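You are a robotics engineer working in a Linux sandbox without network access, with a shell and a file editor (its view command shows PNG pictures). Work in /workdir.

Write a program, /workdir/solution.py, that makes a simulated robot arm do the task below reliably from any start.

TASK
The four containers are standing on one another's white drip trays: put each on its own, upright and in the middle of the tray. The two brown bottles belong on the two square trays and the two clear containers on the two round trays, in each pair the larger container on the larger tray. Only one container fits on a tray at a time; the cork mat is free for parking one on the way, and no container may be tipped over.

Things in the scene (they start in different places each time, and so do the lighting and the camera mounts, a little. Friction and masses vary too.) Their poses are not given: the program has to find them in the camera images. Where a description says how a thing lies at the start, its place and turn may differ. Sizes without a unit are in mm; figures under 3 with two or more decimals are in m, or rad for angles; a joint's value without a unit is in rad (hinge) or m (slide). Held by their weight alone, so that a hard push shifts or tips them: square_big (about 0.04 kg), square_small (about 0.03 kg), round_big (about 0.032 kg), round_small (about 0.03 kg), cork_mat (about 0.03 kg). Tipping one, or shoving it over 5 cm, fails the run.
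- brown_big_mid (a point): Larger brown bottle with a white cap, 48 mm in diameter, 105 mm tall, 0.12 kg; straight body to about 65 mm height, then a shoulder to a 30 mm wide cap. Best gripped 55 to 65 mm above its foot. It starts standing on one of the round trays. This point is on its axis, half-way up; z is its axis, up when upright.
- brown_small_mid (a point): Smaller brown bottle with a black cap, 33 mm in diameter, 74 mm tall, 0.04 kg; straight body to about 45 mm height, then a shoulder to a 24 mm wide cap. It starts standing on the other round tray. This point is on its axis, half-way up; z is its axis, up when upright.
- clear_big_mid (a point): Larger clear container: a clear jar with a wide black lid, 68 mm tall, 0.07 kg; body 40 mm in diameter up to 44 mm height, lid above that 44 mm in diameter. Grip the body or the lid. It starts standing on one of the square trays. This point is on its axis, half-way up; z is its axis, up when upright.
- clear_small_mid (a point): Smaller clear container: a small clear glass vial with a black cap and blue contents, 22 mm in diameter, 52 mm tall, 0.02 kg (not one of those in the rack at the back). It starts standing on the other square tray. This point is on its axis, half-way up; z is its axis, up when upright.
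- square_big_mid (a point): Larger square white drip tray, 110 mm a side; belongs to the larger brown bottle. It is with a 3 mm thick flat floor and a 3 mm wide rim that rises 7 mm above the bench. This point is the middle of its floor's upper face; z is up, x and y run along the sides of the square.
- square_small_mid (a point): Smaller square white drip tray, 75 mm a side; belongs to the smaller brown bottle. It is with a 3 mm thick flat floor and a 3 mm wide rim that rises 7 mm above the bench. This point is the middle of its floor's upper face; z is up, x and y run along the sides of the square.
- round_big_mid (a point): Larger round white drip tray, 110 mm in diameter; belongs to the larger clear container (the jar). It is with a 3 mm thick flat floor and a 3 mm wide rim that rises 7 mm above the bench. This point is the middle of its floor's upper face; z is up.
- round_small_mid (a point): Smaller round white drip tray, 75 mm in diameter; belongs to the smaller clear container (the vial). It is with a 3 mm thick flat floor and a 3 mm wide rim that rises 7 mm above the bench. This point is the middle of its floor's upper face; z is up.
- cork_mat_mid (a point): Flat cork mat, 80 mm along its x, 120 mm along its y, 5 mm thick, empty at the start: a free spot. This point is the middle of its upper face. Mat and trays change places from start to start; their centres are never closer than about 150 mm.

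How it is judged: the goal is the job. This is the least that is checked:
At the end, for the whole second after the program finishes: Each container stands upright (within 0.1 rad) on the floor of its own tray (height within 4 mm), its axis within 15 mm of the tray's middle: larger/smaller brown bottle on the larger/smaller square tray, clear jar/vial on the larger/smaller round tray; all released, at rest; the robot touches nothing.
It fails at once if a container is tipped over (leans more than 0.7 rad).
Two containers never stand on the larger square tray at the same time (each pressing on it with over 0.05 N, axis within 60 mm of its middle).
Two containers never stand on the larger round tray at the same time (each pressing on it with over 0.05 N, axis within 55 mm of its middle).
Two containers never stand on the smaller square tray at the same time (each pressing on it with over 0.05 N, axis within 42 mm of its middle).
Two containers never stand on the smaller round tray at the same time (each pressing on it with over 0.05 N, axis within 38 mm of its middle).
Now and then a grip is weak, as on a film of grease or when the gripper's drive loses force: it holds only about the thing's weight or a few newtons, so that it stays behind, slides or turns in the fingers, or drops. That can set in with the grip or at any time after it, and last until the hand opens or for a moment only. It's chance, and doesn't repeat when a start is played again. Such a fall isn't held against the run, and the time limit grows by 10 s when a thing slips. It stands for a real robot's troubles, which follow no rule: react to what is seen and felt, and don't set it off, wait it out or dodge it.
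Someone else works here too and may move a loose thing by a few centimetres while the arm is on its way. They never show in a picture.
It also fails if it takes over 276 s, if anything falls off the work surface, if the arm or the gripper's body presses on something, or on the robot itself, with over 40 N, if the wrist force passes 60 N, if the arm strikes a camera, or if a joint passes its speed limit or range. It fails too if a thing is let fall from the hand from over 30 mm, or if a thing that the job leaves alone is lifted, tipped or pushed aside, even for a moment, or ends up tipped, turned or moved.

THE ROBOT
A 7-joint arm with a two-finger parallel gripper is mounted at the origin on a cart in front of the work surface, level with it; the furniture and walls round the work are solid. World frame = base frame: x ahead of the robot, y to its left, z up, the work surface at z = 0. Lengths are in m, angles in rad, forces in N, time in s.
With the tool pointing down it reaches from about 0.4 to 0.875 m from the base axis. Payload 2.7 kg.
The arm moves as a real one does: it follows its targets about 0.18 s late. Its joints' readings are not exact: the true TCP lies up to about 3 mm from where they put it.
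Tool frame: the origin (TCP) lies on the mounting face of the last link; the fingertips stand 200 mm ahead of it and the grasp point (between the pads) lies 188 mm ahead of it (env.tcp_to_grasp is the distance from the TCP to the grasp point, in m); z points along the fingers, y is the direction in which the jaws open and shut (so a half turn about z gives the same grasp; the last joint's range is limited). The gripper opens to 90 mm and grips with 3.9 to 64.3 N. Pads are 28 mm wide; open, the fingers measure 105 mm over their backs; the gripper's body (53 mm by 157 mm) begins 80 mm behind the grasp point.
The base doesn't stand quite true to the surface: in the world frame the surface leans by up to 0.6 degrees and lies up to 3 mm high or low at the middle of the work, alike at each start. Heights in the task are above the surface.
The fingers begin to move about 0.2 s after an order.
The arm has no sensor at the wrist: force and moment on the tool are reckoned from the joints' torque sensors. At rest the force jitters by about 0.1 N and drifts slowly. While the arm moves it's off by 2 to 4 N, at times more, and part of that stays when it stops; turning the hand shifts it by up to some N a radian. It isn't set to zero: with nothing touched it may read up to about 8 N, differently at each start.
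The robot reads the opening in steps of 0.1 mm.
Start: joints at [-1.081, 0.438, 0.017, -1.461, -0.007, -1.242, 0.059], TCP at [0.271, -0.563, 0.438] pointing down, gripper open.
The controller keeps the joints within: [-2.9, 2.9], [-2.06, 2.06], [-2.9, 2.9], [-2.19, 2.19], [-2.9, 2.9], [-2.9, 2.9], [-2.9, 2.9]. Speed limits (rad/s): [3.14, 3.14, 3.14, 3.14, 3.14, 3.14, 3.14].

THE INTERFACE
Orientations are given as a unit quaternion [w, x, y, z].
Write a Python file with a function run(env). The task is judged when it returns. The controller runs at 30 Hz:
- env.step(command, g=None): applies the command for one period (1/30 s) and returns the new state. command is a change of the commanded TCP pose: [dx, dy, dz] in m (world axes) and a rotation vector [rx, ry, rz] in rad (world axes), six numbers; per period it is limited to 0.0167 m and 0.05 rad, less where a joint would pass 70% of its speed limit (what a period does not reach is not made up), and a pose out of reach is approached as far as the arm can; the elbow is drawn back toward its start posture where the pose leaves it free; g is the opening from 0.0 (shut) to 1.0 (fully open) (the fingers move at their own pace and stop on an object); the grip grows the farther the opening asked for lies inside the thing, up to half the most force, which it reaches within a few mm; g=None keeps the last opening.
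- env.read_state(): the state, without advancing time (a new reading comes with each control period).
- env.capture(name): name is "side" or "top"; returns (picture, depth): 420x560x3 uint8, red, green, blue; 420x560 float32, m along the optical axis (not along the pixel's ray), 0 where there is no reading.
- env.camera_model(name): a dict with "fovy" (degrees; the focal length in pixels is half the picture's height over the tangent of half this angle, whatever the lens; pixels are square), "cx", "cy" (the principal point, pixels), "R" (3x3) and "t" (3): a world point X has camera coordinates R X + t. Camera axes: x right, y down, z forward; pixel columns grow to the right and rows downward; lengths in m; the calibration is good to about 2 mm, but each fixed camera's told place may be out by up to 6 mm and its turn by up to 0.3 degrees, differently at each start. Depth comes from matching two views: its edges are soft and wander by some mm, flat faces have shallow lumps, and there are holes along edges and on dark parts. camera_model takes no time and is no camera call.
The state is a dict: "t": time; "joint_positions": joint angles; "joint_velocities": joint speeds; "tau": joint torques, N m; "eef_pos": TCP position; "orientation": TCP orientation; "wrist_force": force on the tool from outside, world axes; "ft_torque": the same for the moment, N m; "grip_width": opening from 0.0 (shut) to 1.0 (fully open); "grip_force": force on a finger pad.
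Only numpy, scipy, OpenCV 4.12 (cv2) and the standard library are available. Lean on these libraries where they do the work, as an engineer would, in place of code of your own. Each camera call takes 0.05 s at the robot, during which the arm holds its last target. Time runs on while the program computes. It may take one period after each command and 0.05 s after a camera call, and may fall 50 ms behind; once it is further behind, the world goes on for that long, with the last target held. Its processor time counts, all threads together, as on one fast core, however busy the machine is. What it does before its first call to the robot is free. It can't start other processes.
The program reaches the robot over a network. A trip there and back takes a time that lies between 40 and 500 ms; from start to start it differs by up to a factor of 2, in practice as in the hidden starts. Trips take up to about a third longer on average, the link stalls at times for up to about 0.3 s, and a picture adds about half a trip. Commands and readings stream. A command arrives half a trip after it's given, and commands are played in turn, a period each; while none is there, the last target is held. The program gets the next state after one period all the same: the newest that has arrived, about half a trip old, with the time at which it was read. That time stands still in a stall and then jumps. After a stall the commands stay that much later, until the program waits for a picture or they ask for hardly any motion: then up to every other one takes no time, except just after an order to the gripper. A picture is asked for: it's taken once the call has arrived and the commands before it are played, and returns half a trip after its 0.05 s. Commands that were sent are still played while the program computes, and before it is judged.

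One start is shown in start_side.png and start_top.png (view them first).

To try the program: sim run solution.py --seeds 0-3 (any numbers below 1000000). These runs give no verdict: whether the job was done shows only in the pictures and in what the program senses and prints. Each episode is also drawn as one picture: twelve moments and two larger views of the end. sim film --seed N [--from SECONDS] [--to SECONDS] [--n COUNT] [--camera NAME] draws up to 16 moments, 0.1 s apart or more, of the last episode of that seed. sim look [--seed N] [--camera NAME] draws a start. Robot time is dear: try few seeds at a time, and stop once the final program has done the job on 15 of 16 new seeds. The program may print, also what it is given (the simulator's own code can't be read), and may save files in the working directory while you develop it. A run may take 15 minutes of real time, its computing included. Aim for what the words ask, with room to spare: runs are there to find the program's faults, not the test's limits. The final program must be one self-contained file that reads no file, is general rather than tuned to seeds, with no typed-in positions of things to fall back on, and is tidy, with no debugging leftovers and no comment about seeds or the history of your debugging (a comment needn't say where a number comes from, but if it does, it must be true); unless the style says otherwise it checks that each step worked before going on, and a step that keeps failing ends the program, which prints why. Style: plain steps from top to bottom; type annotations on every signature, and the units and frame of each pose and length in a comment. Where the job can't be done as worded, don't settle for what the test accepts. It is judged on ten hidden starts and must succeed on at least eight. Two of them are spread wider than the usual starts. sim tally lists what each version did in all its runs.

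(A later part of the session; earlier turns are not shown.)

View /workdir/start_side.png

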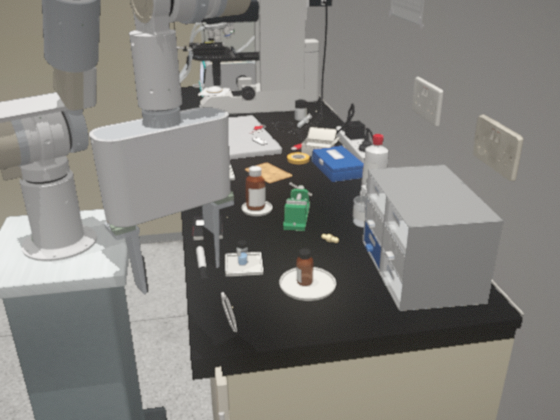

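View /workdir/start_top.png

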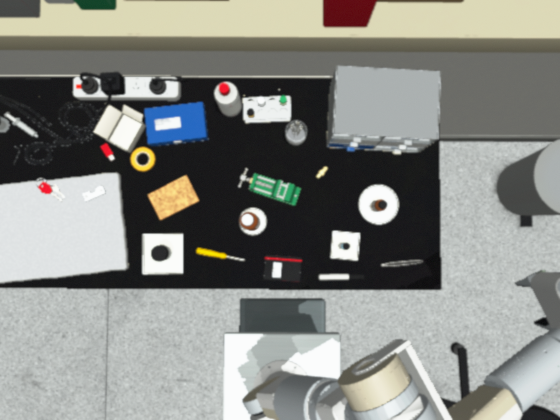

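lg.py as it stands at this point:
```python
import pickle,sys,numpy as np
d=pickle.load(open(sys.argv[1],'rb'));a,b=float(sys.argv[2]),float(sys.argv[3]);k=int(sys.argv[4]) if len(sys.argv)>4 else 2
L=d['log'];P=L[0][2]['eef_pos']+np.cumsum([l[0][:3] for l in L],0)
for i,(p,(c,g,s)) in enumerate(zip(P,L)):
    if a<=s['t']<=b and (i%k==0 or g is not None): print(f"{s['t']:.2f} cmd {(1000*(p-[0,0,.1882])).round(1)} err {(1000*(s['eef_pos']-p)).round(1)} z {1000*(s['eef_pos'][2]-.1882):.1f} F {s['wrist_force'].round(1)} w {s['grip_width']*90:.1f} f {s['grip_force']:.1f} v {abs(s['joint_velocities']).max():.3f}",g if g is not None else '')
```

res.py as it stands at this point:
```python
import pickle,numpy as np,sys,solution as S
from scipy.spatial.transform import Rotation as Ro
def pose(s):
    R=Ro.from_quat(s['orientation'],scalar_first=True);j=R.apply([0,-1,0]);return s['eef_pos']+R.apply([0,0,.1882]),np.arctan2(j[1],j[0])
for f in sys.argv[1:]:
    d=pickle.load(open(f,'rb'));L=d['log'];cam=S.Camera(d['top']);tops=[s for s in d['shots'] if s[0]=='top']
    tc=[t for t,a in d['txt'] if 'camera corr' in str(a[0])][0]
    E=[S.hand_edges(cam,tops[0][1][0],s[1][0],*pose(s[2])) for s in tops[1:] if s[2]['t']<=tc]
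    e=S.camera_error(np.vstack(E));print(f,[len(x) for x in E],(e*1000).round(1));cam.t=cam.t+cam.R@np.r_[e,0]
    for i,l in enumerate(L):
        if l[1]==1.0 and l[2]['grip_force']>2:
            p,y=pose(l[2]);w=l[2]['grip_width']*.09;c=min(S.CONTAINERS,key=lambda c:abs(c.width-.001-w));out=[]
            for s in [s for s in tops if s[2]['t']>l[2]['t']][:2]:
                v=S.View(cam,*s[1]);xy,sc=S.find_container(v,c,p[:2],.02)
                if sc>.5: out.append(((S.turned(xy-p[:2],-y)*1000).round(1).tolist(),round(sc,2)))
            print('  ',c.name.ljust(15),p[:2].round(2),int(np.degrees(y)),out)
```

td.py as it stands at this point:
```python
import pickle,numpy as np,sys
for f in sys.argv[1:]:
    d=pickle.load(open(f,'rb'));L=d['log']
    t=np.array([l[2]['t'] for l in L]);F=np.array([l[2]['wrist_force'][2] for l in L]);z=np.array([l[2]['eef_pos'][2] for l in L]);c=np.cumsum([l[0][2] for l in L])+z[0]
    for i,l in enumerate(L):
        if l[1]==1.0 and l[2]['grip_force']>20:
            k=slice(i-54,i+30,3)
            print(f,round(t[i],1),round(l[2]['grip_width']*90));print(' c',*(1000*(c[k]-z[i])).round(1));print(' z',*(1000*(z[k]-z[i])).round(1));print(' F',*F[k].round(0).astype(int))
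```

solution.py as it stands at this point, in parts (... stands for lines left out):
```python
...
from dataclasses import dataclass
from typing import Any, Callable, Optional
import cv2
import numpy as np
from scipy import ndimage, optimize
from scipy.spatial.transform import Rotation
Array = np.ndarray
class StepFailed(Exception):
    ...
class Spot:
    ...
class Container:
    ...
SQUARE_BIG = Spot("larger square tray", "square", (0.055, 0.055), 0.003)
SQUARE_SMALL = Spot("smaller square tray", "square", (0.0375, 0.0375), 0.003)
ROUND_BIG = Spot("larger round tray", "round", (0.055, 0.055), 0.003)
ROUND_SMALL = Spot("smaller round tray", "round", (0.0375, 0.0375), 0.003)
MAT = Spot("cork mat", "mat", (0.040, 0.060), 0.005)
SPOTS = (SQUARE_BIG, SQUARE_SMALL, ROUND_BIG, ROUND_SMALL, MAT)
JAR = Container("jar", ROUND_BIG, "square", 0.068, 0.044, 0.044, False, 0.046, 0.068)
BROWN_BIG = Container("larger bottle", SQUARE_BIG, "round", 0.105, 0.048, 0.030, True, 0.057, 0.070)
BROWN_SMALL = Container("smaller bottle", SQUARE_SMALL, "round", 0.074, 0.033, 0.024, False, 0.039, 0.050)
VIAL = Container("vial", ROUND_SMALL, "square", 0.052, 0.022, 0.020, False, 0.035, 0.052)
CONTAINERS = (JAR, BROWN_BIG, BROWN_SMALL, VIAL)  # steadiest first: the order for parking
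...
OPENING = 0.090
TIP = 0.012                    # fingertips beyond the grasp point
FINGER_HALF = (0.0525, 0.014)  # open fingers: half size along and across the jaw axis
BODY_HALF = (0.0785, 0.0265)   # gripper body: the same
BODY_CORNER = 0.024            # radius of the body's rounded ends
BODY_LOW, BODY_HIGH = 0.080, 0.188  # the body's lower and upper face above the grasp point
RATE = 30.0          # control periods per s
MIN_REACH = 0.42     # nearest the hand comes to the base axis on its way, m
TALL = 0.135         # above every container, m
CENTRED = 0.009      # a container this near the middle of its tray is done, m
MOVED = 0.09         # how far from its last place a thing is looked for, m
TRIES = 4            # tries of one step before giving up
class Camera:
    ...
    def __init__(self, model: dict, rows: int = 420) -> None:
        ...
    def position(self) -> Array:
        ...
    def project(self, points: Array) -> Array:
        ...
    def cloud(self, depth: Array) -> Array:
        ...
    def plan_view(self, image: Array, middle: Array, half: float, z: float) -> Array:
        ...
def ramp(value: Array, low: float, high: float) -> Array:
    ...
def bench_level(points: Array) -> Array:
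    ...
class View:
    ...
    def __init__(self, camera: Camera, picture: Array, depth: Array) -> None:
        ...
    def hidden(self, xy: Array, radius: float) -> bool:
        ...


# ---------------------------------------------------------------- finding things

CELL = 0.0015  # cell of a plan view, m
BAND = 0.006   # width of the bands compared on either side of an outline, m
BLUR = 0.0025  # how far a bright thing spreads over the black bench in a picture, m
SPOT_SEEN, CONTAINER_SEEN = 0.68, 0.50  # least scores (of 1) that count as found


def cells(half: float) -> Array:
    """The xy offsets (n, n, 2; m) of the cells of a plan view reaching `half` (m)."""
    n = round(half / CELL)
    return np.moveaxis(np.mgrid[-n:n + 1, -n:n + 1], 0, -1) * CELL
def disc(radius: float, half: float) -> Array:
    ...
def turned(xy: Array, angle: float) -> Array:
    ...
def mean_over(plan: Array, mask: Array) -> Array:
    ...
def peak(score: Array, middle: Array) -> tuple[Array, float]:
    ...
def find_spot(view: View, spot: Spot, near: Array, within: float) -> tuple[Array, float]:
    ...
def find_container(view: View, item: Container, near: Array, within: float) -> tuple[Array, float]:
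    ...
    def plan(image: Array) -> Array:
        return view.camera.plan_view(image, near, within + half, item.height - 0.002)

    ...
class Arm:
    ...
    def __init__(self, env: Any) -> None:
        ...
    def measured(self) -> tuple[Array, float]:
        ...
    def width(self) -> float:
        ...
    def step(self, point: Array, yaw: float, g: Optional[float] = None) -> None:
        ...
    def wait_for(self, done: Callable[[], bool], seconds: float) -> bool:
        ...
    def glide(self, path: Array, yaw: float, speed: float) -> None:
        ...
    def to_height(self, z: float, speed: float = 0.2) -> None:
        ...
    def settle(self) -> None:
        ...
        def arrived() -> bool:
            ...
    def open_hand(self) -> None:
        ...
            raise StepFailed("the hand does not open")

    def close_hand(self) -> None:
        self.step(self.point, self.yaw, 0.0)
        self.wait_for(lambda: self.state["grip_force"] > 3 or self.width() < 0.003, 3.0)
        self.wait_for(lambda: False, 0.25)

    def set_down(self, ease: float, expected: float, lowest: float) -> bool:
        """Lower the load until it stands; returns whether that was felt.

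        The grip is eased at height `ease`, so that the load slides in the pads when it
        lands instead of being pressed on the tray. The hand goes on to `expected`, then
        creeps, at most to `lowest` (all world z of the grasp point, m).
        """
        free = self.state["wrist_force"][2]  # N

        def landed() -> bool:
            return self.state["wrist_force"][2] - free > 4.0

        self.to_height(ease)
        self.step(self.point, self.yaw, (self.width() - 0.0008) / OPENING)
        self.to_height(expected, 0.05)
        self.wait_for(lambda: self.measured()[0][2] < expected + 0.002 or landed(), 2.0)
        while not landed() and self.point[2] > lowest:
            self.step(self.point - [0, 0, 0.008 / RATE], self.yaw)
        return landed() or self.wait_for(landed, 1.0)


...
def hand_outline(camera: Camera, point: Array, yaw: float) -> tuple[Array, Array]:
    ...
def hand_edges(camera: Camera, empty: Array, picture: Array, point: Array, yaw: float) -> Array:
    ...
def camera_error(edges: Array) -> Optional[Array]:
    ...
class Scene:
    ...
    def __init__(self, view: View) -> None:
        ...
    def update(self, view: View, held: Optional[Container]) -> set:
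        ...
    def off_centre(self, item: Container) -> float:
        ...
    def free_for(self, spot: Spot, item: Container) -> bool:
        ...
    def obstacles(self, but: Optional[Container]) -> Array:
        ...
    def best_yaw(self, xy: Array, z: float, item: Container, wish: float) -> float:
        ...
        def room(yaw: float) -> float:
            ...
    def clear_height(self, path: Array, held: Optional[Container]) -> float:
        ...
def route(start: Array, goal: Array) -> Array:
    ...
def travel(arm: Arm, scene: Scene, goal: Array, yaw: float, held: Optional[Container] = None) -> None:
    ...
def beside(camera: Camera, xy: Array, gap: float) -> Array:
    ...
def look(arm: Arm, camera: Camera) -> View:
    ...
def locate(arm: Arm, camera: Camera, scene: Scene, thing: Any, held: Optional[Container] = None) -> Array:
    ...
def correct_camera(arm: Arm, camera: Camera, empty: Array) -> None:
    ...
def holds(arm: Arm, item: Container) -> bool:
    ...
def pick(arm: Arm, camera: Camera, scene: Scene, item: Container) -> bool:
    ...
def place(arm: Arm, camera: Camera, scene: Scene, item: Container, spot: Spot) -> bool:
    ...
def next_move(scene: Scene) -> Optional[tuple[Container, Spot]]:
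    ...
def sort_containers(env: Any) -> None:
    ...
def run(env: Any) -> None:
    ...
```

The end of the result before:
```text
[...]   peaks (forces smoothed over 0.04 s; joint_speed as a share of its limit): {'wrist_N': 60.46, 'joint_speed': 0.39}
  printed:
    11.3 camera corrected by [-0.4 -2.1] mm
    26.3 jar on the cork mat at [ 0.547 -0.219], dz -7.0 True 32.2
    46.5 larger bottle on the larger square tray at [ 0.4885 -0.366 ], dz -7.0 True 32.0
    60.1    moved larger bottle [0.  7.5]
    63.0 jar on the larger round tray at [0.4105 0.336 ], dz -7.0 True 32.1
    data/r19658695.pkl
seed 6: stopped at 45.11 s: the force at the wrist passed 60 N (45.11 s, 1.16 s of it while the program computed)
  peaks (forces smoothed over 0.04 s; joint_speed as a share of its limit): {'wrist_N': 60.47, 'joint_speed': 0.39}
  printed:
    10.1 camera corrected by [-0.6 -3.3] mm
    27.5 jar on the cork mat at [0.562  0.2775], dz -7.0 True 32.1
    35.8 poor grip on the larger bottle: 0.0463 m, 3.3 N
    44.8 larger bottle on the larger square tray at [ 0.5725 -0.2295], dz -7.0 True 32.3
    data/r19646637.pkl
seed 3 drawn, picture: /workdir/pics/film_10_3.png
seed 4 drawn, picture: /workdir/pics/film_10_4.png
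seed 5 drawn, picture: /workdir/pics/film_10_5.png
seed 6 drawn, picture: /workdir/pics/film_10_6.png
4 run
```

```bash
cd /workdir; python3 lg.py data/r19631255.pkl 21 24 3; cat > x.py <<'E'

def sort_containers(env):
    arm = Arm(env); camera = Camera(env.camera_model("top"))
    picture, depth = env.capture("top"); correct_camera(arm, camera, picture)
    scene = Scene(View(camera, picture, depth))
    for item in (JAR, VIAL):
        xy = locate(arm, camera, scene, item); z = 0.003 + item.grip
        travel(arm, scene, xy, scene.best_yaw(xy, z, item, 0.0)); arm.settle(); arm.to_height(z, 0.15); arm.settle()
        arm.close_hand(); w=arm.width(); print(item.name, w, arm.state['grip_force'])
        for d in (-.002,-.0008,-.0004,0,.0003,.0006,.001,-.0002):
            arm.step(arm.point,arm.yaw,(w+d)/OPENING); arm.wait_for(lambda:False,1.0)
            print(d,round(arm.width(),5),round(arm.state['grip_force'],1))
        arm.open_hand(); arm.to_height(.147)
E
cat solution.py x.py wrap.py > dev.py; sim run dev.py --seeds 3
```

```text
seed 3: ran (43.34 s, 0.92 s of it while the program computed)
  peaks (forces smoothed over 0.04 s; joint_speed as a share of its limit): {'wrist_N': 8.48, 'joint_speed': 0.39}
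  printed:
    10.1 camera corrected by [ 0.3 -4. ] mm
    16.1 jar 0.04264553571428571 32.15010271771462
    17.1 -0.002 0.04265 32.1
    18.1 -0.0008 0.04265 32.2
    19.2 -0.0004 0.04277 23.6
    20.2 0 0.04301 14.4
    21.2 0.0003 0.04314 8.4
    22.3 0.0006 0.04338 3.7
    23.3 0.001 0.04363 0.3
    24.3 -0.0002 0.04289 18.9
    31.5 vial 0.02095513392857143 32.151047430322706
    32.5 -0.002 0.02096 32.2
    33.6 -0.0008 0.02096 32.2
    34.6 -0.0004 0.02108 23.9
    35.6 0 0.02132 14.4
    36.7 0.0003 0.02145 8.0
    37.7 0.0006 0.02157 2.7
    38.8 0.001 0.02194 0.0
    39.8 -0.0002 0.0212 19.8
    data/r19708144.pkl
seed 3 drawn, picture: /workdir/pics/film_11_3.png
1 run
Traceback (most recent call last):
  File "/workdir/lg.py", line 2, in <module>
    d=pickle.load(open(sys.argv[1],'rb'));a,b=float(sys.argv[2]),float(sys.argv[3]);k=int(sys.argv[4]) if len(sys.argv)>4 else 2
                  ~~~~^^^^^^^^^^^^^^^^^^
FileNotFoundError: [Errno 2] No such file or directory: 'data/r19631255.pkl'
```

```bash
cd /workdir; python3 - <<'E'
s=open('solution.py').read()
def rep(a,b):
    global s
    assert a in s,a
    s=s.replace(a,b)
rep('''    def set_down(''','''    def ease_grip(self) -> bool:
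        """Bring the force on the pads down to about 9 N; returns whether that worked."""
        asked = self.width() - 0.0001  # m
        for _ in range(TRIES):
            before = self.state["grip_force"]
            if before < 12.5:
                return True
            self.step(self.point, self.yaw, asked / OPENING)
            self.wait_for(lambda: self.state["grip_force"] < before - 1.5, 1.3)
            self.wait_for(lambda: False, 0.1)
            asked += (self.state["grip_force"] - 9.0) / 27000  # about 27 N per mm
        return self.state["grip_force"] < 12.5

    def set_down(''')
rep("""        self.step(self.point, self.yaw, (self.width() - 0.0008) / OPENING)
        self.to_height(expected, 0.05)
""","""        if not self.ease_grip():
            raise StepFailed("the grip does not ease")
        self.to_height(expected, 0.05)
""")
open('solution.py','w').write(s)
E
cat solution.py wrap.py > dev.py; sim run dev.py --seeds 4 | tee o.txt; f=$(grep -o 'data/r.*pkl' o.txt); python3 res.py $f; python3 td.py $f; python3 lg.py $f 22 34 4
```

```text
seed 4: ran (125.01 s, 2.13 s of it while the program computed)
  peaks (forces smoothed over 0.04 s; joint_speed as a share of its limit): {'wrist_N': 26.96, 'joint_speed': 0.39}
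  printed:
    10.4 camera corrected by [-5.6 -0.1] mm
    28.2 jar on the cork mat at [ 0.448 -0.303], dz -7.0 True 11.2
    33.4    moved jar [-1.5  7.5]
    44.9 larger bottle on the larger square tray at [0.412 0.33 ], dz -7.0 True 10.0
    51.1    moved larger bottle [6. 0.]
    64.5 jar on the larger round tray at [0.4135 0.1395], dz -7.0 True 11.2
    68.0    moved jar [ 3. -6.]
    82.2 smaller bottle on the cork mat at [ 0.448 -0.303], dz -7.0 True 9.8
    86.3    moved smaller bottle [-1.5  7.5]
    99.6 vial on the smaller round tray at [0.5305 0.249 ], dz -7.0 True 11.0
    105.8    moved vial [ 6.  -4.5]
    118.3 smaller bottle on the smaller square tray at [ 0.4765 -0.162 ], dz -7.0 True 10.7
    123.5 offsets [('jar', True, 8.1), ('larger bottle', True, 6.0), ('smaller bottle', True, 0.0), ('vial', True, 8.5)]
    data/r19815037.pkl
seed 4 drawn, picture: /workdir/pics/film_12_4.png
1 run
data/r19815037.pkl [62, 124, 39] [-3.5  0.5]
   jar             [ 0.45 -0.3 ] 0 [([-3.0, 7.5], 0.89), ([-3.0, 7.5], 0.89)]
   larger bottle   [0.41 0.33] 0 [([3.0, -1.5], 0.75)]
   jar             [0.41 0.14] 0 [([-0.0, -6.0], 0.82), ([-1.5, -6.0], 0.82)]
   smaller bottle  [ 0.45 -0.3 ] 0 [([-3.0, 7.5], 0.85), ([-3.0, 7.5], 0.85)]
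   vial            [0.53 0.25] 0 [([1.5, -6.0], 0.68), ([1.5, -4.5], 0.68)]
   smaller bottle  [ 0.48 -0.16] 0 [([-3.0, 0.0], 0.85)]
22.09 cmd [ 446.6 -365.4  183. ] err [-11.1  86.2   3.7] z 186.7 F [-2.3  1.5 -0.9] w 43.1 f 32.1 v 0.481 
22.23 cmd [ 447.3 -380.3  183. ] err [-10.7  71.3   3.9] z 186.9 F [-3.3  1.7 -0.7] w 43.1 f 32.2 v 0.423 
22.37 cmd [ 447.7 -391.1  183. ] err [-10.3  57.4   4. ] z 187.0 F [-2.   1.4 -0.5] w 43.1 f 32.1 v 0.369 
22.49 cmd [ 448.  -397.6  183. ] err [-9.8 44.   4.1] z 187.1 F [-2.5  0.9 -0.8] w 43.1 f 32.2 v 0.315 
22.63 cmd [ 448.1 -399.8  183. ] err [-7.5 28.2  3.8] z 186.8 F [-3.3  1.9 -1.5] w 43.1 f 32.1 v 0.251 
22.77 cmd [ 448.1 -399.8  183. ] err [-3.5 15.7  2.5] z 185.5 F [-3.2  1.6 -0.6] w 43.1 f 32.1 v 0.192 
23.54 cmd [ 448.1 -397.8  182.3] err [ 0.6 -2.2  0.6] z 182.8 F [-3.3  0.8 -0.5] w 43.1 f 32.1 v 0.003 
23.68 cmd [ 448.1 -383.1  176.8] err [  0.5 -17.    6. ] z 182.8 F [-3.6  0.7 -0.6] w 43.1 f 32.2 v 0.001 
23.82 cmd [ 448.1 -358.4  167.6] err [  0.5 -41.7  15.3] z 182.8 F [-3.6  0.5 -0.5] w 43.1 f 32.1 v 0.003 
23.94 cmd [ 448.1 -331.5  157.5] err [  0.8 -68.5  25.3] z 182.8 F [-4.2  0.9 -1.2] w 43.1 f 32.2 v 0.043 
24.08 cmd [ 448.1 -310.9  149.9] err [ -0.8 -83.4  31.3] z 181.1 F [-3.7 -0.4  0.3] w 43.1 f 32.1 v 0.255 
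24.22 cmd [ 448.1 -303.3  147. ] err [ -1.5 -72.   26.8] z 173.8 F [-2.7  0.2 -0.8] w 43.1 f 32.1 v 0.380 
24.35 cmd [ 448.1 -303.3  147. ] err [ -1.1 -46.5  17.7] z 164.7 F [-2.7  1.3 -1.4] w 43.1 f 32.1 v 0.397 
24.48 cmd [ 448.1 -303.3  147. ] err [ -0.9 -23.6   9.4] z 156.4 F [-2.7  0.5 -2. ] w 43.1 f 32.1 v 0.313 
24.61 cmd [ 448.1 -303.3  147. ] err [-0.7 -7.3  3.4] z 150.4 F [-2.1  2.  -1.7] w 43.1 f 32.2 v 0.147 
24.75 cmd [ 448.1 -303.3  147. ] err [-0.3 -1.8  1.5] z 148.5 F [-2.9  1.  -1.2] w 43.1 f 32.2 v 0.043 
24.88 cmd [ 448.1 -303.3  139. ] err [ 0.4 -0.2  9.2] z 148.1 F [-3.2  0.3 -1.5] w 43.1 f 32.2 v 0.035 
25.01 cmd [ 448.1 -303.3  118.3] err [ 1.3  1.4 29.6] z 148.0 F [-3.9  0.7 -0.7] w 43.1 f 32.2 v 0.038 
25.14 cmd [ 448.1 -303.3   93.7] err [ 1.3  1.6 54.2] z 147.9 F [-2.5  1.2 -1.1] w 43.1 f 32.2 v 0.037 
25.28 cmd [ 448.1 -303.3   75.6] err [ 0.6  0.8 70.9] z 146.4 F [-3.6  0.9 -1.3] w 43.1 f 32.1 v 0.132 
25.42 cmd [ 448.1 -303.3   71. ] err [ 0.1  0.1 65.3] z 136.3 F [-2.9  1.5 -0.4] w 43.1 f 32.2 v 0.300 0.47817460317460314
25.55 cmd [ 448.1 -303.3   71. ] err [-0.1 -0.3 42.8] z 113.8 F [-3.2  1.8  0.2] w 43.1 f 32.1 v 0.363 
25.68 cmd [ 448.1 -303.3   71. ] err [-0.4 -0.6 21.9] z 92.9 F [-2.1  0.9 -1.6] w 43.1 f 32.2 v 0.294 
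25.81 cmd [ 448.1 -303.3   71. ] err [-0.4 -0.3  7.2] z 78.2 F [-2.9  1.5 -1.1] w 43.1 f 32.2 v 0.119 
25.94 cmd [ 448.1 -303.3   71. ] err [-0.1 -0.3  2.7] z 73.7 F [-2.9  2.3 -1.1] w 43.1 f 32.1 v 0.032 
26.07 cmd [ 448.1 -303.3   71. ] err [ 0.1 -0.2  1.9] z 72.9 F [-2.9  1.9 -0.8] w 43.1 f 32.2 v 0.019 
26.22 cmd [ 448.1 -303.3   71. ] err [0.1 0.  1.4] z 72.4 F [-2.2  1.1 -1.4] w 43.1 f 32.2 v 0.019 
26.35 cmd [ 448.1 -303.3   71. ] err [0.1 0.2 1. ] z 72.0 F [-3.   1.4 -2. ] w 43.4 f 17.4 v 0.019 
26.42 cmd [ 448.1 -303.3   71. ] err [0.2 0.3 0.9] z 71.9 F [-3.2  0.9 -2.1] w 43.4 f 17.1 v 0.019 0.4815324862153376
26.48 cmd [ 448.1 -303.3   71. ] err [0.1 0.3 0.7] z 71.7 F [-3.7  0.9 -1.8] w 43.4 f 17.1 v 0.038 
26.62 cmd [ 448.1 -303.3   71. ] err [0.1 0.1 0.5] z 71.5 F [-3.6  1.  -0.7] w 43.4 f 17.1 v 0.019 
26.75 cmd [ 448.1 -303.3   71. ] err [0.  0.  0.3] z 71.3 F [-3.8  1.5 -0.9] w 43.4 f 17.1 v 0.017 
26.88 cmd [ 448.1 -303.3   71. ] err [ 0.  -0.   0.1] z 71.1 F [-3.8  2.  -0.9] w 43.4 f 17.0 v 0.015 
27.02 cmd [ 448.1 -303.3   71. ] err [ 0.  -0.1 -0.1] z 70.9 F [-3.8  1.8 -1.1] w 43.6 f 11.3 v 0.014 
27.15 cmd [ 448.1 -303.3   69.5] err [ 0.  -0.1  1.2] z 70.7 F [-3.1  2.  -0.4] w 43.6 f 11.2 v 0.014 
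27.27 cmd [ 448.1 -303.3   65.2] err [ 0.  -0.1  5.3] z 70.5 F [-2.9  1.6  0.1] w 43.6 f 11.2 v 0.014 
27.42 cmd [ 448.1 -303.3   59.1] err [ 0.  -0.1 11.1] z 70.3 F [-2.8  2.2  0.4] w 43.6 f 11.2 v 0.013 
27.55 cmd [ 448.1 -303.3   52.7] err [ 0.  -0.1 17.3] z 70.0 F [-2.9  1.4  0.2] w 43.6 f 11.2 v 0.025 
27.68 cmd [ 448.1 -303.3   47.4] err [ 0.1 -0.1 21.9] z 69.3 F [-2.4  0.9 -0. ] w 43.6 f 11.2 v 0.062 
27.81 cmd [ 448.1 -303.3   44.4] err [ 0.1 -0.2 23.2] z 67.5 F [-2.8  0.7 -0.5] w 43.6 f 11.2 v 0.088 
27.95 cmd [ 448.1 -303.3   44. ] err [ 0.1 -0.1 16.4] z 60.4 F [-3.1  0.6 -1. ] w 43.6 f 11.2 v 0.097 
28.07 cmd [ 448.1 -303.3   44. ] err [-0.  -0.1  9.3] z 53.3 F [-3.6  1.1 -2.1] w 43.6 f 11.2 v 0.085 
28.22 cmd [ 448.1 -303.3   44. ] err [ 0.1 -0.   4.2] z 48.2 F [-2.6  3.8 19.2] w 43.6 f 11.2 v 0.016 
28.24 cmd [ 448.1 -303.3   44. ] err [0.2 0.  4.1] z 48.1 F [-3.3  3.2 20.6] w 43.6 f 11.3 v 0.017 1.0
28.34 cmd [ 448.1 -303.3   44. ] err [ 0.3 -0.2  4.1] z 48.1 F [-4.9  4.4 22.1] w 43.6 f 11.3 v 0.010 
28.48 cmd [ 448.1 -303.3   44. ] err [ 0.4 -0.2  4. ] z 48.0 F [-5.7  4.4 23. ] w 43.6 f 11.3 v 0.007 
28.61 cmd [ 448.1 -303.3   44. ] err [ 0.4 -0.3  4. ] z 48.0 F [-6.3  4.1 22.8] w 43.6 f 11.3 v 0.007 
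28.74 cmd [ 448.1 -303.3   44. ] err [ 0.5 -0.3  3.9] z 47.8 F [-4.3  1.5  9.8] w 43.7 f 4.8 v 0.058 
28.88 cmd [ 448.1 -303.3   44. ] err [ 0.1 -0.1  1.3] z 45.3 F [-3.6  0.4 -0.4] w 55.8 f 0.0 v 0.014 
29.01 cmd [ 448.1 -303.3   44. ] err [-0.  -0.1  0.7] z 44.7 F [-3.3  1.9 -0.3] w 71.6 f 0.0 v 0.008 
29.14 cmd [ 448.1 -303.3   44. ] err [ 0.  -0.2  0.7] z 44.7 F [-3.   2.3 -0.3] w 86.8 f 0.0 v 0.007 
29.28 cmd [ 448.1 -303.3   50.4] err [ 0.1 -0.2 -5.8] z 44.6 F [-3.1  2.1 -0.8] w 89.8 f 0.0 v 0.004 
29.42 cmd [ 448.1 -303.3   67.9] err [  0.2  -0.2 -23.3] z 44.6 F [-3.1  2.  -0.8] w 89.9 f 0.0 v 0.006 
29.55 cmd [ 448.1 -303.3   92.3] err [  0.2  -0.2 -47.7] z 44.6 F [-3.4  1.8 -1. ] w 89.9 f 0.0 v 0.004 
29.68 cmd [ 448.1 -303.3  117.4] err [  0.2  -0.2 -72.8] z 44.6 F [-2.7  0.6 -1.8] w 89.9 f 0.0 v 0.066 
29.82 cmd [ 448.1 -303.3  137.2] err [ -2.3   1.2 -84.8] z 52.4 F [-2.7  0.9 -1.7] w 89.9 f 0.0 v 0.273 
29.94 cmd [ 448.1 -303.3  146.6] err [ -2.    1.1 -74.6] z 72.0 F [-2.9  0.9 -1.2] w 89.9 f 0.0 v 0.348 
30.07 cmd [ 448.  -301.5  147. ] err [ -1.2  -1.2 -50.1] z 96.9 F [-2.5  1.9 -0.6] w 89.9 f 0.0 v 0.389 
30.22 cmd [ 447.4 -293.6  147. ] err [ -0.5  -9.3 -25.5] z 121.5 F [-2.9  1.9 -0.7] w 89.9 f 0.0 v 0.321 
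30.35 cmd [ 446.3 -279.5  147. ] err [  0.9 -23.7  -8.8] z 138.2 F [-2.5  1.1  0. ] w 89.9 f 0.0 v 0.178 
30.48 cmd [ 444.8 -259.7  147. ] err [  3.1 -43.1  -1.7] z 145.3 F [-3.   1.2 -0.9] w 89.9 f 0.0 v 0.041 
30.62 cmd [ 442.9 -234.6  147. ] err [  6.7 -64.4   1.2] z 148.2 F [-3.1  0.7 -0.8] w 89.9 f 0.0 v 0.091 
30.74 cmd [ 440.6 -204.9  147. ] err [  8.4 -84.5   2.1] z 149.1 F [-2.5  0.3 -0.6] w 89.9 f 0.0 v 0.173 
30.88 cmd [ 438.1 -171.4  147. ] err [   8.7 -101.8    1.3] z 148.3 F [-3.3 -0.2 -1.7] w 89.9 f 0.0 v 0.238 
31.01 cmd [ 435.3 -134.9  147. ] err [   9.1 -117.3    1.2] z 148.2 F [-2.7 -0.5 -1.2] w 89.9 f 0.0 v 0.321 
31.15 cmd [432.4 -96.3 147. ] err [   9.  -129.     1.5] z 148.5 F [-2.5  0.9 -1.1] w 89.9 f 0.0 v 0.411 
31.27 cmd [429.4 -56.8 147. ] err [   8.7 -141.7    1.7] z 148.7 F [-3.5 -0.1 -0.2] w 89.9 f 0.0 v 0.494 
31.42 cmd [426.4 -17.3 147. ] err [   9.1 -145.2    1.8] z 148.8 F [-2.3  1.4 -0.2] w 89.9 f 0.0 v 0.580 
31.54 cmd [423.4  21.2 147. ] err [   9.7 -149.     1.8] z 148.8 F [-2.5 -0.  -0.9] w 89.9 f 0.0 v 0.646 
31.68 cmd [420.6  57.7 147. ] err [   9.7 -144.5    1.7] z 148.7 F [-2.3  1.  -1. ] w 89.9 f 0.0 v 0.700 
31.81 cmd [418.1  91.3 147. ] err [   9.7 -141.2    1.7] z 148.7 F [-3.4  0.4  0.2] w 89.9 f 0.0 v 0.721 
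31.94 cmd [415.8 121.  147. ] err [   9.2 -131.8    1.7] z 148.7 F [-1.8  1.4 -0.2] w 89.9 f 0.0 v 0.718 
32.08 cmd [413.9 146.  147. ] err [   8.3 -116.9    1.7] z 148.7 F [-3.4  0.4 -1.4] w 89.9 f 0.0 v 0.687 
32.22 cmd [412.4 165.9 147. ] err [   7.  -101.4    1.6] z 148.6 F [-3.   0.7 -0.6] w 89.9 f 0.0 v 0.628 
32.34 cmd [411.4 179.9 147. ] err [  3.8 -85.8   1.5] z 148.5 F [-2.   1.4 -1.2] w 89.9 f 0.0 v 0.553 
32.48 cmd [410.7 187.9 147. ] err [  1.2 -64.2   2.5] z 149.5 F [-2.9  0.7 -0.6] w 89.9 f 0.0 v 0.455 
32.62 cmd [410.6 189.7 147. ] err [  0.1 -42.6   2.8] z 149.8 F [-3.1  1.3 -0.7] w 89.9 f 0.0 v 0.351 
32.75 cmd [410.6 189.7 147. ] err [ -1.2 -24.5   2.8] z 149.8 F [-3.   0.9 -0.5] w 89.9 f 0.0 v 0.245 
33.52 cmd [410.6 184.9 147. ] err [0.  4.8 0.9] z 147.9 F [-2.3  1.5 -0.9] w 89.9 f 0.0 v 0.008 
33.65 cmd [410.6 166.9 147. ] err [ 0.  22.6  0.9] z 147.9 F [-2.4  1.2 -1.3] w 89.9 f 0.0 v 0.005 
33.78 cmd [410.6 145.8 147. ] err [ 0.  43.8  0.9] z 147.9 F [-2.3  0.9 -0.8] w 89.9 f 0.0 v 0.004 
33.89 cmd [410.6 133.8 147. ] err [ 0.1 55.1  0.9] z 147.9 F [-2.9  1.4 -1.1] w 89.9 f 0.0 v 0.084
```

```bash
cd /workdir; cat > c3.py <<'E'
import pickle,cv2,sys,numpy as np,solution as S
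from scipy.spatial.transform import Rotation as Ro
from scipy import optimize
def pose(s):
    R=Ro.from_quat(s['orientation'],scalar_first=True);j=R.apply([0,-1,0]);return s['eef_pos']+R.apply([0,0,.1882]),np.arctan2(j[1],j[0])
for f in sys.argv[1:]:
    d=pickle.load(open(f,'rb'));cam=S.Camera(d['top']);T=d['shots'];print(f,cam.position().round(3))
    P=cam.cloud(T[0][1][1]);b=S.bench_level;pl=b(P);print(' bench',[round(1000*pl[v,u],1) for v,u in((200,150),(200,280),(200,400),(260,280),(150,280))])
    rows=[]
    for s in T[1:-1]:
        p,y=pose(s[2]);e=S.hand_edges(cam,T[0][1][0],s[1][0],p,y)
        if len(e)<25: continue
        r=optimize.least_squares(lambda q:e[:,:2]@q/1000+.5-e[:,2],[0,0],loss='cauchy',f_scale=.4)
        top=p+[0,0,.188]+np.r_[S.turned(np.array([.06,0]),y),0];u,v=cam.project(top).round().astype(int);z=cam.cloud(s[1][1])[v-1:v+2,u-1:u+2,2].mean()
        rows.append((round(p[1],2),round(p[0],2),len(e),r.x.round(1),round(1000*(z-top[2]))))
    for r in sorted(rows,key=lambda r:r[0]): print('  ',*r)
E
python3 c3.py data/r19815037.pkl data/r19416227.pkl data/r19484631.pkl
```

```text
data/r19815037.pkl [ 0.425 -0.017  1.372]
 bench [np.float64(1.1), np.float64(-0.7), np.float64(-2.3), np.float64(0.7), np.float64(-1.9)]
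   -0.08 0.47 62 [-4.2  0.8] -2
   -0.03 0.48 116 [-4.7 -2.4] 0
   -0.01 0.48 116 [-4.6 -2.5] 0
   -0.0 0.44 124 [-3.3  0.3] 158
   0.09 0.47 39 [-3.  -0.5] -1
   0.22 0.41 43 [-2.9  2.3] -3
data/r19416227.pkl [ 0.423 -0.015  1.376]
 bench [np.float64(7.6), np.float64(4.5), np.float64(1.6), np.float64(5.9), np.float64(3.3)]
   -0.08 0.47 65 [-2.9  3.7] 1
   -0.01 0.49 100 [-1.8  4.8] 4
   0.0 0.44 96 [-3.   4.1] 165
   -0.0 0.49 91 [-3.3  2. ] 3
   0.09 0.47 34 [-2.3  4.7] 1
   0.11 0.44 53 [-2.6  4.5] 6
   0.11 0.44 54 [-3.3  6.9] 1
   0.28 0.39 45 [-2.3  4.7] 2
   0.29 0.39 30 [-1.5  6. ] 2
data/r19484631.pkl [ 0.423 -0.004  1.38 ]
 bench [np.float64(7.5), np.float64(5.8), np.float64(4.3), np.float64(6.8), np.float64(5.0)]
   -0.08 0.47 64 [ 4.7 -2.9] 4
   -0.01 0.47 84 [ 7.6 -1.8] 8
   0.0 0.44 82 [ 4.5 -3.2] 165
   0.02 0.46 68 [ 6.9 -1.2] 8
   0.09 0.47 27 [ 6.1 -1. ] 7
   0.14 0.44 37 [ 6.6 -1. ] 7
   0.15 0.44 36 [ 8.9 -0.5] 7
```

```bash
cd /workdir; cat > ov.py <<'E'
import pickle,numpy as np,sys,cv2,solution as S
from scipy.spatial.transform import Rotation as Ro
def pose(s):
    R=Ro.from_quat(s['orientation'],scalar_first=True);j=R.apply([0,-1,0]);return s['eef_pos']+R.apply([0,0,.1882]),np.arctan2(j[1],j[0])
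r=[]
for f in sys.argv[1:]:
    d=pickle.load(open(f,'rb'));L=d['log'];cam=S.Camera(d['top']);tops=[s for s in d['shots'] if s[0]=='top']
    E=[S.hand_edges(cam,tops[0][1][0],s[1][0],*pose(s[2])) for s in tops[1:4]]
    cam.t=cam.t+cam.R@np.r_[S.camera_error(np.vstack(E)),0]
    for sh,first in ((tops[0],1),(tops[-1],0)):
        v=S.View(cam,*sh[1])
        if first: sc=S.Scene(v);at=sc.at
        else: at={c:S.find_container(v,c,sc.at[c.home],.03)[0] for c in S.CONTAINERS}
        for c in S.CONTAINERS:
            xy=at[c];u,w=cam.project(np.r_[xy,.05]).astype(int)
            a=cv2.resize(sh[1][0][w-18:w+18,u-18:u+18,::-1],None,fx=12,fy=12,interpolation=cv2.INTER_CUBIC)
            an=np.linspace(0,6.28,40)
            for rad,z,col in((c.cap/2,c.height+.003,(0,0,255)),(c.width/2,.003,(0,255,0))):
                for q in cam.project(np.c_[xy+rad*np.c_[np.cos(an),np.sin(an)],0*an+z]): cv2.circle(a,tuple(((q-[u-18,w-18]+.5)*12-.5).round().astype(int)),2,col,-1)
            cv2.putText(a,str(xy.round(2)),(5,20),0,.7,(255,0,255),2);r.append(a)
cv2.imwrite('d.png',np.vstack([np.hstack(r[i:i+4]) for i in range(0,len(r),4)]))
E
python3 ov.py data/r19815037.pkl data/r19428051.pkl
```

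View /workdir/d.png

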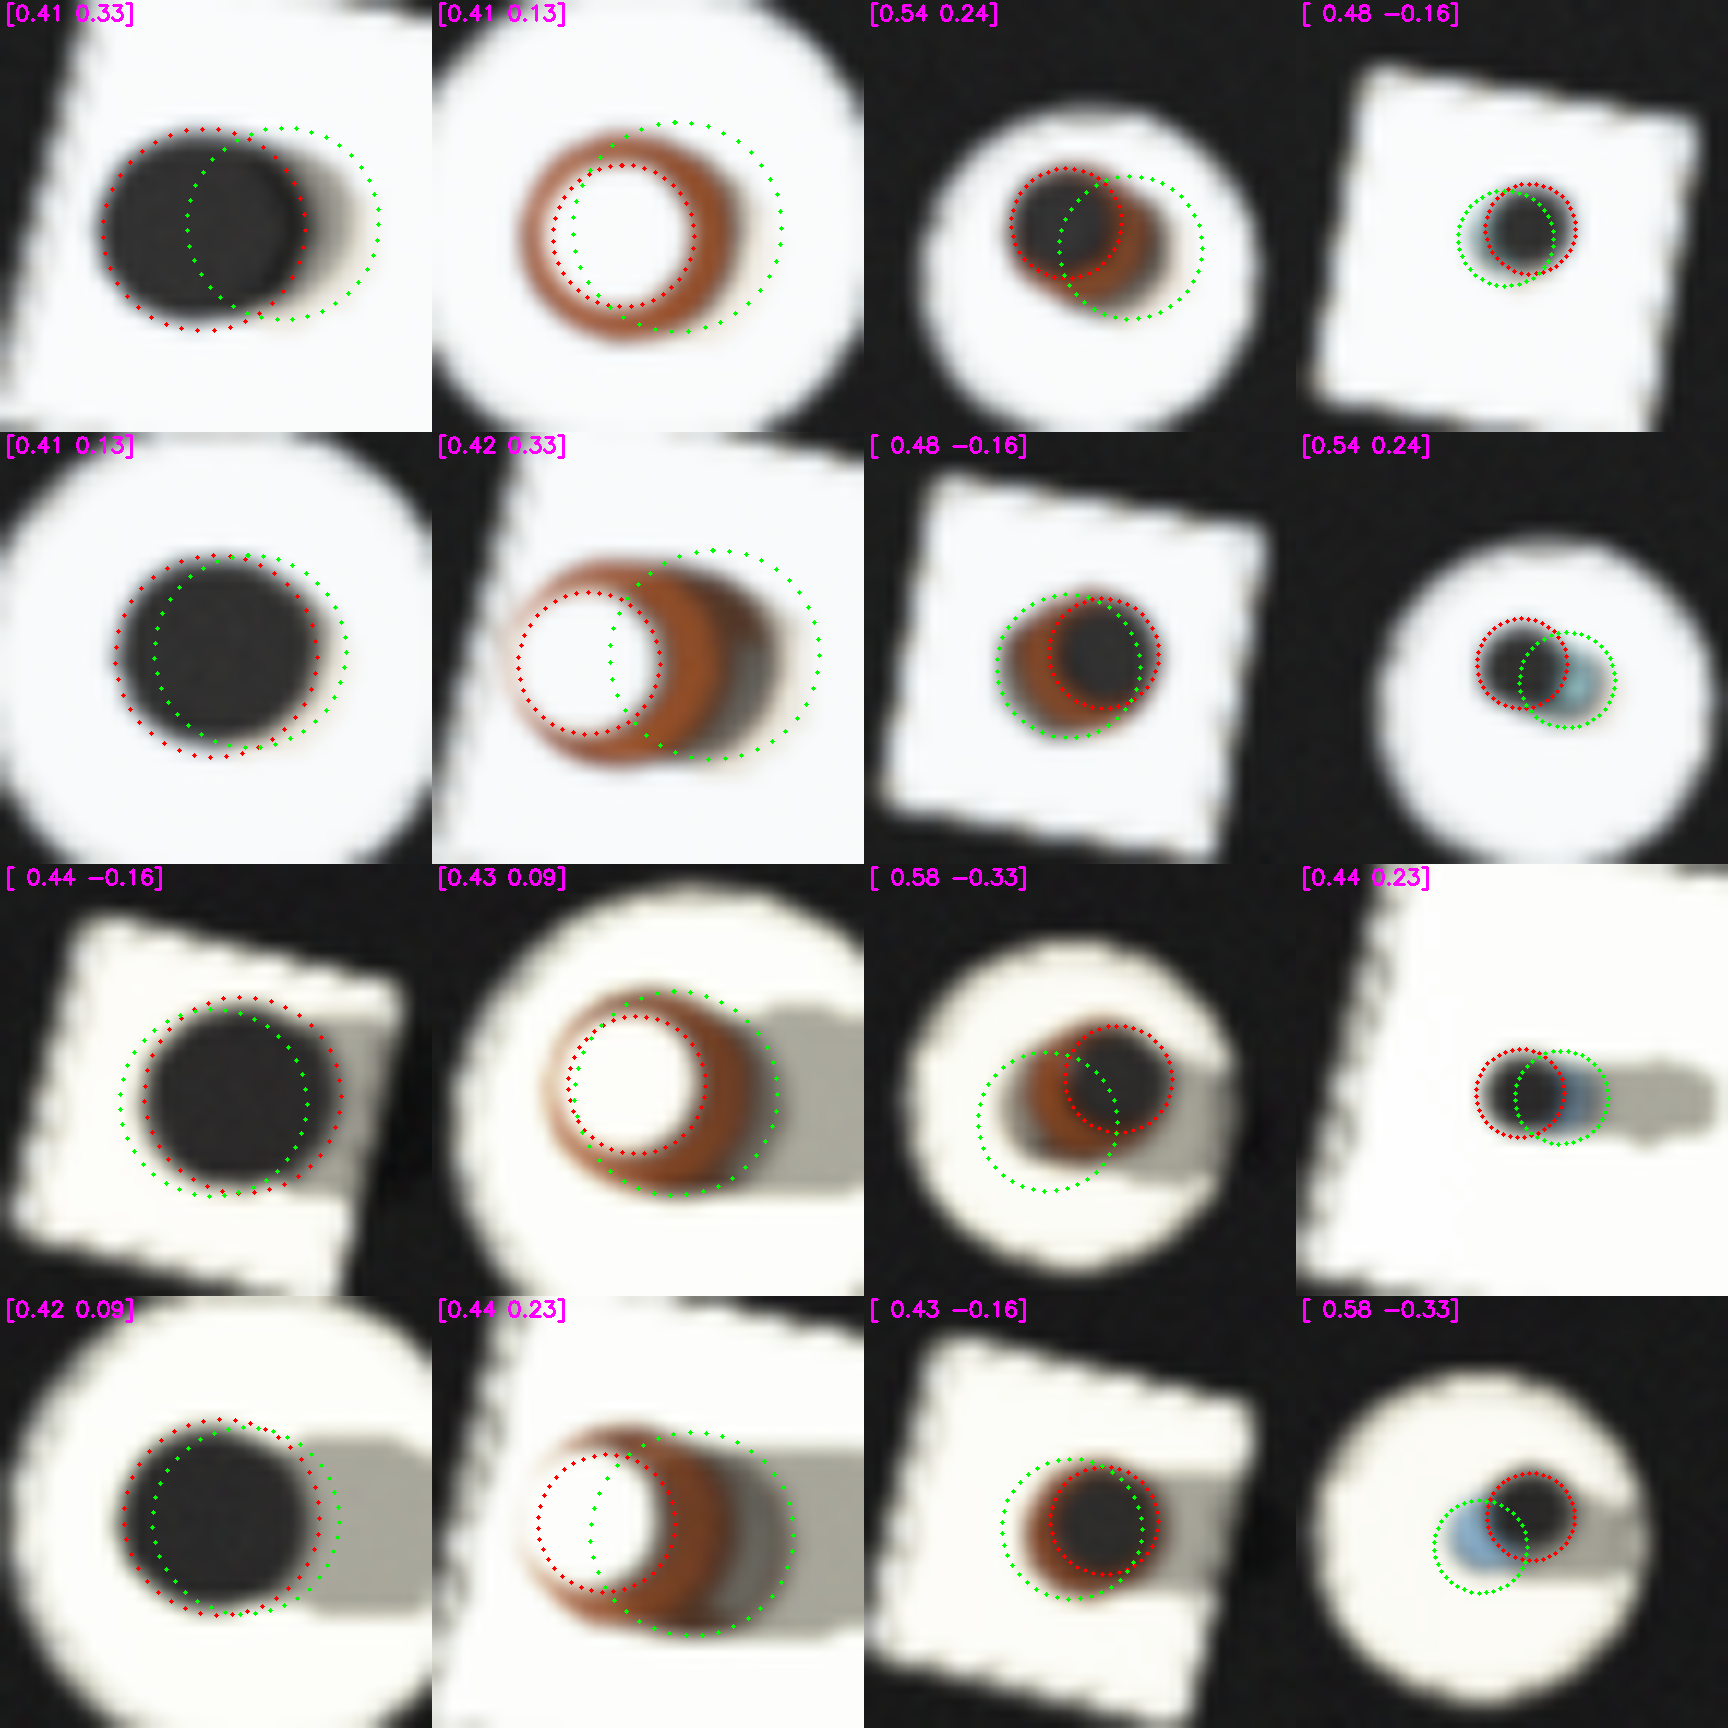

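```bash
cd /workdir; sed -i 's/within + half, item.height - 0.002)/within + half, item.height - CAP_DEPTH)/; s/^SPOT_SEEN, CONT/CAP_DEPTH = 0.002  # the side of a cap shows too, so its picture is centred this far below its top, m\nSPOT_SEEN, CONT/' solution.py; cat > res2.py <<'E'
import pickle,numpy as np,sys,solution as S
from scipy.spatial.transform import Rotation as Ro
def pose(s):
    R=Ro.from_quat(s['orientation'],scalar_first=True);j=R.apply([0,-1,0]);return s['eef_pos']+R.apply([0,0,.1882]),np.arctan2(j[1],j[0])
ev=[]
for f in sys.argv[1:]:
    d=pickle.load(open(f,'rb'));L=d['log'];cam=S.Camera(d['top']);tops=[s for s in d['shots'] if s[0]=='top']
    E=[S.hand_edges(cam,tops[0][1][0],s[1][0],*pose(s[2])) for s in tops[1:4]]
    cam.t=cam.t+cam.R@np.r_[S.camera_error(np.vstack(E)),0];V=[(s[2]['t'],S.View(cam,*s[1])) for s in tops]
    for i,l in enumerate(L):
        if l[1]==0.0: a=L[min(i+28,len(L)-1)][2]
        if l[1]==1.0 and l[2]['grip_force']>2 and l[2]['t']-a['t']>3:
            w=l[2]['grip_width']*.09;c=min(S.CONTAINERS,key=lambda c:abs(c.width-.001-w))
            ev.append((c,pose(a),[v for t,v in V if t<a['t']][-1],pose(l[2]),[v for t,v in V if t>l[2]['t']]))
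for D in (.002,.008,.012,.016,.02,.026):
    S.CAP_DEPTH=D;R={c:[] for c in S.CONTAINERS}
    for c,(p0,y0),v0,(p1,y1),v1 in ev:
        x0,s0=S.find_container(v0,c,p0[:2],.02)
        for v in v1:
            x1,s1=S.find_container(v,c,p1[:2],.02)
            if s1>.55: break
        o0=S.turned(x0-p0[:2],-y0);o1=S.turned(x1-p1[:2],-y1);R[c].append([o1[0]*1000,(o1[1]-o0[1])*1000])
    print(D,[(c.name,len(r),np.sqrt(np.mean(np.square(r),0)).round(1).tolist()) for c,r in R.items()])
E
python3 res2.py data/r19815037.pkl data/r194*.pkl
```

```text
0.002 [('jar', 9, [1.7, 4.7]), ('larger bottle', 5, [3.0, 2.2]), ('smaller bottle', 5, [2.1, 3.9]), ('vial', 4, [1.2, 2.6])]
0.008 [('jar', 9, [1.6, 3.2]), ('larger bottle', 5, [2.6, 1.0]), ('smaller bottle', 5, [1.6, 2.9]), ('vial', 4, [2.3, 2.1])]
0.012 [('jar', 9, [1.9, 1.6]), ('larger bottle', 5, [2.8, 0.9]), ('smaller bottle', 5, [1.6, 2.0]), ('vial', 4, [2.2, 2.6])]
0.016 [('jar', 9, [1.7, 1.3]), ('larger bottle', 5, [3.2, 1.9]), ('smaller bottle', 5, [1.6, 1.5]), ('vial', 4, [2.5, 3.9])]
0.02 [('jar', 9, [2.0, 1.2]), ('larger bottle', 5, [3.6, 3.1]), ('smaller bottle', 5, [1.6, 1.1]), ('vial', 4, [2.5, 4.4])]
0.026 [('jar', 9, [2.2, 3.0]), ('larger bottle', 5, [4.1, 5.1]), ('smaller bottle', 5, [1.6, 1.8]), ('vial', 4, [3.1, 5.8])]
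```

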